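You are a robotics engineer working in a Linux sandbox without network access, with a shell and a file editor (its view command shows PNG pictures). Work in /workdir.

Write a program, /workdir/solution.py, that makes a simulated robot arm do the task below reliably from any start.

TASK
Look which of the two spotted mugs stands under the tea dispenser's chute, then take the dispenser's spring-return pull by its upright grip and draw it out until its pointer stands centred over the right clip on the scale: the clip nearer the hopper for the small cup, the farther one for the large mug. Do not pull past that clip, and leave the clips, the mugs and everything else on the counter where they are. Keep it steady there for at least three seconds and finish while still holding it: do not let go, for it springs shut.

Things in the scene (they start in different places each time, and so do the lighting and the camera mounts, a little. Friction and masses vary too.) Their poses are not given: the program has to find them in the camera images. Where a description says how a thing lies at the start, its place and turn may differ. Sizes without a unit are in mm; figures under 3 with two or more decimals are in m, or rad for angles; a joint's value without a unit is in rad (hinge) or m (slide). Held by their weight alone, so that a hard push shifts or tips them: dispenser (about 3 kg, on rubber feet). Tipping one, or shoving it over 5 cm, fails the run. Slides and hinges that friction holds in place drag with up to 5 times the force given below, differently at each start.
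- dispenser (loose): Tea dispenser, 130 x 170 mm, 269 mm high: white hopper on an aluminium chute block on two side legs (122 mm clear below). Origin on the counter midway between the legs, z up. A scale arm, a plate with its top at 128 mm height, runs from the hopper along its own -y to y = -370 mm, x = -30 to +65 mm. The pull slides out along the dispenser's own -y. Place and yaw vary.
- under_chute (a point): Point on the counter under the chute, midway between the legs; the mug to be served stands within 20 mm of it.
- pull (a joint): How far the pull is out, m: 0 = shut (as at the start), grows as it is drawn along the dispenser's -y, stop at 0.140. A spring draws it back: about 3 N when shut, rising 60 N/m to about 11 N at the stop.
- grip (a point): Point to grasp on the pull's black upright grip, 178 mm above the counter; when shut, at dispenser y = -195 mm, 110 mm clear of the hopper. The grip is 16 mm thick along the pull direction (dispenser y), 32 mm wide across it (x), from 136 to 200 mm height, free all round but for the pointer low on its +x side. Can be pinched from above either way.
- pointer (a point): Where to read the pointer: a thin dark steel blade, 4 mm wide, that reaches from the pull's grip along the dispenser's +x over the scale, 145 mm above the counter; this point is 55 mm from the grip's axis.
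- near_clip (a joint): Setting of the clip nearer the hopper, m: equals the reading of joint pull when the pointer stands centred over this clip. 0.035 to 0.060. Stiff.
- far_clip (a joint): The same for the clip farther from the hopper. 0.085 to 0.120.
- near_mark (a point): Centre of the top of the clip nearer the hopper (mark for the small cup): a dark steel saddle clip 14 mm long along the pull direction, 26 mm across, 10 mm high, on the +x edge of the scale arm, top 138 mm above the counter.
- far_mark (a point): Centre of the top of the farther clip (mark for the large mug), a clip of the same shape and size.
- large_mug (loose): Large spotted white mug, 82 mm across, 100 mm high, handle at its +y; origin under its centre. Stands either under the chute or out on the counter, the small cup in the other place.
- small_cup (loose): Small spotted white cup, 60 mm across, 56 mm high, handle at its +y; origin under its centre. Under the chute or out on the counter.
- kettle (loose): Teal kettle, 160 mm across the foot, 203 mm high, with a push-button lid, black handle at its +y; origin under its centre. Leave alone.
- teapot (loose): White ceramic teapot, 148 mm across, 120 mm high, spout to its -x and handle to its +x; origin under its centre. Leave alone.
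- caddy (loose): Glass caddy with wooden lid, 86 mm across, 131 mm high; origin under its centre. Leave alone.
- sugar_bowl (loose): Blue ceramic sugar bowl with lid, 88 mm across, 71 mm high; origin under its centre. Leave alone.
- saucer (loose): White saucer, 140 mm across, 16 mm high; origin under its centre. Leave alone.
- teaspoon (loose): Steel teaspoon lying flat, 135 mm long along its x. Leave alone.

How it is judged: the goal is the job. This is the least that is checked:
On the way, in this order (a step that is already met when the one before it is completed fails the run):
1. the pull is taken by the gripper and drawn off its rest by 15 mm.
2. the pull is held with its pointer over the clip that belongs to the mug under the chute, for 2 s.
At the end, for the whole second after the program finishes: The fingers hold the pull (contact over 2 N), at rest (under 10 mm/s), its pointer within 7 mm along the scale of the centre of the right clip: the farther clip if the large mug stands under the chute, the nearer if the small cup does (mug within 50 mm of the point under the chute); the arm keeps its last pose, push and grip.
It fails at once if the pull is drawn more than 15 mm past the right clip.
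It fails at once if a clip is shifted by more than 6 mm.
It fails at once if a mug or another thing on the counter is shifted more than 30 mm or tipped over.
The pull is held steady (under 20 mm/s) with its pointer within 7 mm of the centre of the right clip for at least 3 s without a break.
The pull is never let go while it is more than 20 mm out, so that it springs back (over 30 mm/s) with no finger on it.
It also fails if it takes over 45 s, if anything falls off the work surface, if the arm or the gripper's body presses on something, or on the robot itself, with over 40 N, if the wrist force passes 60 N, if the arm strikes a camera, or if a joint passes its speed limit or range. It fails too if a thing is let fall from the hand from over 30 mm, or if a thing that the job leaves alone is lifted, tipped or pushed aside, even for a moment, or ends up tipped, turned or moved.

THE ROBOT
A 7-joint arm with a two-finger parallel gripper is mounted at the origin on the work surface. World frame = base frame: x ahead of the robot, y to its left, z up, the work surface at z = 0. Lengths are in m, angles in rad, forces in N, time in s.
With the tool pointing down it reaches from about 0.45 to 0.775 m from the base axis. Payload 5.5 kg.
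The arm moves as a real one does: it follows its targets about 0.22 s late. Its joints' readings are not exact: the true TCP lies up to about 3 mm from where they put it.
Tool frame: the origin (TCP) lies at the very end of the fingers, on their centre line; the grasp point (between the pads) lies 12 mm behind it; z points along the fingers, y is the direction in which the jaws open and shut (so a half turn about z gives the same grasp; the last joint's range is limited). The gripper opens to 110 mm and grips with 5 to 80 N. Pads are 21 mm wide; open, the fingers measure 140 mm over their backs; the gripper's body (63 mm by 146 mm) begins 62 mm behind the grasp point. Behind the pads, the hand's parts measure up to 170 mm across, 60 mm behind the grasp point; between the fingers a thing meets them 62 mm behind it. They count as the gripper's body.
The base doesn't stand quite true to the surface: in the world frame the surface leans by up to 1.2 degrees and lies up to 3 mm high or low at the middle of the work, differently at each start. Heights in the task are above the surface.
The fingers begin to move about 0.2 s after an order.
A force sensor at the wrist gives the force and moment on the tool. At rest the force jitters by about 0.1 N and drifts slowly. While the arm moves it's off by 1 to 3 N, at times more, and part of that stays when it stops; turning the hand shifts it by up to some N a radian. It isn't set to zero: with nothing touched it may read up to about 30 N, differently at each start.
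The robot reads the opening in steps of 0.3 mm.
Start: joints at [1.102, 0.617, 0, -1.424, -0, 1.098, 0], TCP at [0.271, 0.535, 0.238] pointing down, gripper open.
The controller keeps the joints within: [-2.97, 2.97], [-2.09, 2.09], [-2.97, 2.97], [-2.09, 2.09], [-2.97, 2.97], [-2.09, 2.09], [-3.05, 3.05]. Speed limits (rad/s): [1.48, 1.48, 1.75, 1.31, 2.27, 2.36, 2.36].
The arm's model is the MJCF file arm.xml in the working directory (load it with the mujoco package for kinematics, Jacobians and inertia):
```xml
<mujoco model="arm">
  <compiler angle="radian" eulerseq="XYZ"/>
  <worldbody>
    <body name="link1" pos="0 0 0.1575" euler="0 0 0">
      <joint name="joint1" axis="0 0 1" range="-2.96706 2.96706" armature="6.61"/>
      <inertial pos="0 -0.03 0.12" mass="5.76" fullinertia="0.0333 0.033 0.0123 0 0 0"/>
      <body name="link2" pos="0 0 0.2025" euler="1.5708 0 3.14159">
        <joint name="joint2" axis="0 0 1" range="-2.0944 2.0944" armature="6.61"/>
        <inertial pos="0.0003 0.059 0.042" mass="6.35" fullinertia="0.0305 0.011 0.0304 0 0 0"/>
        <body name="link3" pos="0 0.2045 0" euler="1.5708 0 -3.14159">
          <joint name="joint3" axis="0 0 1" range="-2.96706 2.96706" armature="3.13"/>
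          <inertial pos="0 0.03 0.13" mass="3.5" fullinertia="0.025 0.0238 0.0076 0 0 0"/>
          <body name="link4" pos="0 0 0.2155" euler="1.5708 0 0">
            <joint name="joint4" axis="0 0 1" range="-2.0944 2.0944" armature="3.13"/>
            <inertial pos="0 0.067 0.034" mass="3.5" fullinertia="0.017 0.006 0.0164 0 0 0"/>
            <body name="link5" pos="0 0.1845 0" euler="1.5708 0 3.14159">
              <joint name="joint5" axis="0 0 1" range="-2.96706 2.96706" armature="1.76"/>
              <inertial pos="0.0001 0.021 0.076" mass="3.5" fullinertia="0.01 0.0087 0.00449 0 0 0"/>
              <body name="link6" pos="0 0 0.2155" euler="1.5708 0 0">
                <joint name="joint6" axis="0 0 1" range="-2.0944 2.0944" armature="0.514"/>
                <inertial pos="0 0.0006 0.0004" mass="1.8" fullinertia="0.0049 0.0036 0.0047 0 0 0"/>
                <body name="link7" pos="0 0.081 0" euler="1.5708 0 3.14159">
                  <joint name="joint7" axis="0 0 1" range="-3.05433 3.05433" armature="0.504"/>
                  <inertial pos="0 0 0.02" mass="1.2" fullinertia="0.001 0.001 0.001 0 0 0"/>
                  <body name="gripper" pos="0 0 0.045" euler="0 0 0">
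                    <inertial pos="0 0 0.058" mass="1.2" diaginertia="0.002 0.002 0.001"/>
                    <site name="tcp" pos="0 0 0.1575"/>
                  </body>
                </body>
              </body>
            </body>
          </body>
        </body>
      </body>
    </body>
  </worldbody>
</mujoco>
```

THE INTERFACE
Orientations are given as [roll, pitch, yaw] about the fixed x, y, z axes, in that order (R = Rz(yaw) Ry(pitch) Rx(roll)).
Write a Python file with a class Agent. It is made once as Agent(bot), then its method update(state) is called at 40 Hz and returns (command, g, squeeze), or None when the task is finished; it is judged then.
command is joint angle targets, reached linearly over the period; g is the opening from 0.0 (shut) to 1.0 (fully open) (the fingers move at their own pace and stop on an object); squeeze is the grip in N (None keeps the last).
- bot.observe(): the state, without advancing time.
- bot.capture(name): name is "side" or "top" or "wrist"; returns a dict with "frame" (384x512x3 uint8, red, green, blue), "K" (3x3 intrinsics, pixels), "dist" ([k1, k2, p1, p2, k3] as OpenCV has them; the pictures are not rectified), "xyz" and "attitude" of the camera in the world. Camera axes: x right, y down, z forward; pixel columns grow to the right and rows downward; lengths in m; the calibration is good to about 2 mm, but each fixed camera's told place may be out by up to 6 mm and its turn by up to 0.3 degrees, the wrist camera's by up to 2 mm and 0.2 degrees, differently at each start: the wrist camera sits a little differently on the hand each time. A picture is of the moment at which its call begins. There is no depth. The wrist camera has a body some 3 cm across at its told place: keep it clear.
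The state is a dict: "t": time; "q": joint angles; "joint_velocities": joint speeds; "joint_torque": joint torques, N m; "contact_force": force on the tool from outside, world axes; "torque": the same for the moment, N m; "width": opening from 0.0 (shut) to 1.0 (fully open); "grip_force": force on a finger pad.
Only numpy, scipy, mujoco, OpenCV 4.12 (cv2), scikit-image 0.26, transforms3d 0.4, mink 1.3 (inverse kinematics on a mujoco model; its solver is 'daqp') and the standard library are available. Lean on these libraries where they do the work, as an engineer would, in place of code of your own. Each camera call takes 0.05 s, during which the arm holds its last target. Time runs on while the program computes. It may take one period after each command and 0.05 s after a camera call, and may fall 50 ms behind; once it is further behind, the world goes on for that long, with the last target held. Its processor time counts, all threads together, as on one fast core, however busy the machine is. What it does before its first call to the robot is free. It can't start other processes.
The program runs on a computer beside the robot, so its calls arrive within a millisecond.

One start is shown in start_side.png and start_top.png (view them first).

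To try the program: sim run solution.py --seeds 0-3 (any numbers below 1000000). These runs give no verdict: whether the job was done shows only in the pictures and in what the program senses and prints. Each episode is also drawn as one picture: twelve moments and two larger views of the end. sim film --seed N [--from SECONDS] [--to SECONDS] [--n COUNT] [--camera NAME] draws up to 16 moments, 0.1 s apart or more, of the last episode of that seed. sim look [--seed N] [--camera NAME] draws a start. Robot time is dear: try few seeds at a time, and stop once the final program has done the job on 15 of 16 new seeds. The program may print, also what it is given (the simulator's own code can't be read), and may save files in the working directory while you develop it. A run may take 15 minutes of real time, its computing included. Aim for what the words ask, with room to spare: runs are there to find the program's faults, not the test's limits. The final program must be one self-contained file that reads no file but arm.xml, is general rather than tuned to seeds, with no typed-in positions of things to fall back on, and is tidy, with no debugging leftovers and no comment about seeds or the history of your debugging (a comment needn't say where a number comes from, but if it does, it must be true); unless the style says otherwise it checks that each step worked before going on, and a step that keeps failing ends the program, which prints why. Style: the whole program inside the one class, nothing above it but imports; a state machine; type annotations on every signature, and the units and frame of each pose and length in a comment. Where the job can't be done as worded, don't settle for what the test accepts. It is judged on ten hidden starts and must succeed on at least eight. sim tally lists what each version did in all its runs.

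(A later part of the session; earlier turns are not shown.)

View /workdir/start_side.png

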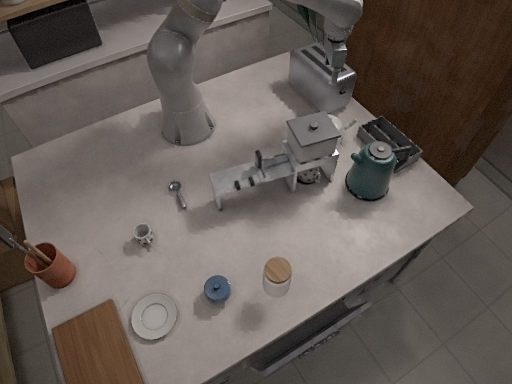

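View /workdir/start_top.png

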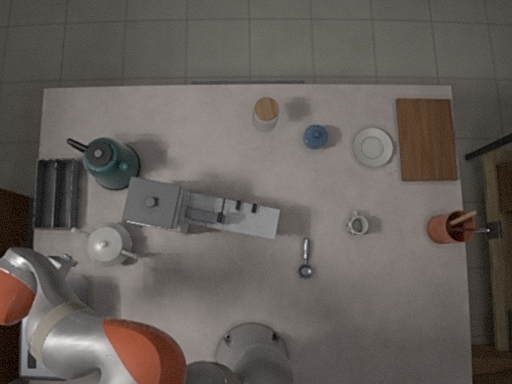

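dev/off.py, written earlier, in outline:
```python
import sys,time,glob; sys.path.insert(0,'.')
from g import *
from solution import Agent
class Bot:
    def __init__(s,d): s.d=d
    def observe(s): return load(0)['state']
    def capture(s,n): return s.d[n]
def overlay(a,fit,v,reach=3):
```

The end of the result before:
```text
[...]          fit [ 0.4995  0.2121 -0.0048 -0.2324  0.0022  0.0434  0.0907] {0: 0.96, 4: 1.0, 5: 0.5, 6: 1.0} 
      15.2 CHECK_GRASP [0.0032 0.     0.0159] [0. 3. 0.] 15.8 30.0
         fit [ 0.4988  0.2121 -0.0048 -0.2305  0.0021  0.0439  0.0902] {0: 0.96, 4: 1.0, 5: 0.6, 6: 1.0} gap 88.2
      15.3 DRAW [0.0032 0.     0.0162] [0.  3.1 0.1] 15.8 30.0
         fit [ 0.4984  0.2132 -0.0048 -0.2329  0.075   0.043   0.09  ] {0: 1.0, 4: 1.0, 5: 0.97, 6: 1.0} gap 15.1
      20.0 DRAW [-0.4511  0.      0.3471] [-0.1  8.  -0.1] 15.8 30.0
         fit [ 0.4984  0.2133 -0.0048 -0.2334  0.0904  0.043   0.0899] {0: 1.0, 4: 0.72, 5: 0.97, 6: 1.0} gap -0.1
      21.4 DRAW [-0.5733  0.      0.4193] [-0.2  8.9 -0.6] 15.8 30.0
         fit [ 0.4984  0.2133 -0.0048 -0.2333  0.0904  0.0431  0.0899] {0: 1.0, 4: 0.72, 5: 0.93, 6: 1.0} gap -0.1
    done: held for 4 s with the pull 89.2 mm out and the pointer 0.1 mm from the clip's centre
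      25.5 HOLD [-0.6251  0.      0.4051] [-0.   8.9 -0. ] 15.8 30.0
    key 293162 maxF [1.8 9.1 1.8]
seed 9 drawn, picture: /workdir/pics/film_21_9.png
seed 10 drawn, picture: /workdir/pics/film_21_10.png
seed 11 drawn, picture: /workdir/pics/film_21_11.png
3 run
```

View /workdir/pics/film_21_9.png

```bash
cd /workdir; cat > dev/ends.py <<'E'
from off import *
rows=[]
for key in sys.argv[1:]:
    L=pickle.load(open(f'data/r{key}.pkl','rb'))['log']
    pick=[[l for l in L if l['state']==s][-1]['shot']['frame'][:,:,::-1] for s in('IDENTIFY_MUG','SURVEY','HOLD')]
    rows.append(np.hstack([cv2.convertScaleAbs(p[:300],alpha=1.3) for p in pick]))
cv2.imwrite('pics/v.png',np.vstack(rows))
E
python dev/ends.py 321480 303824 327383 354131 293162
```

View /workdir/pics/v.png

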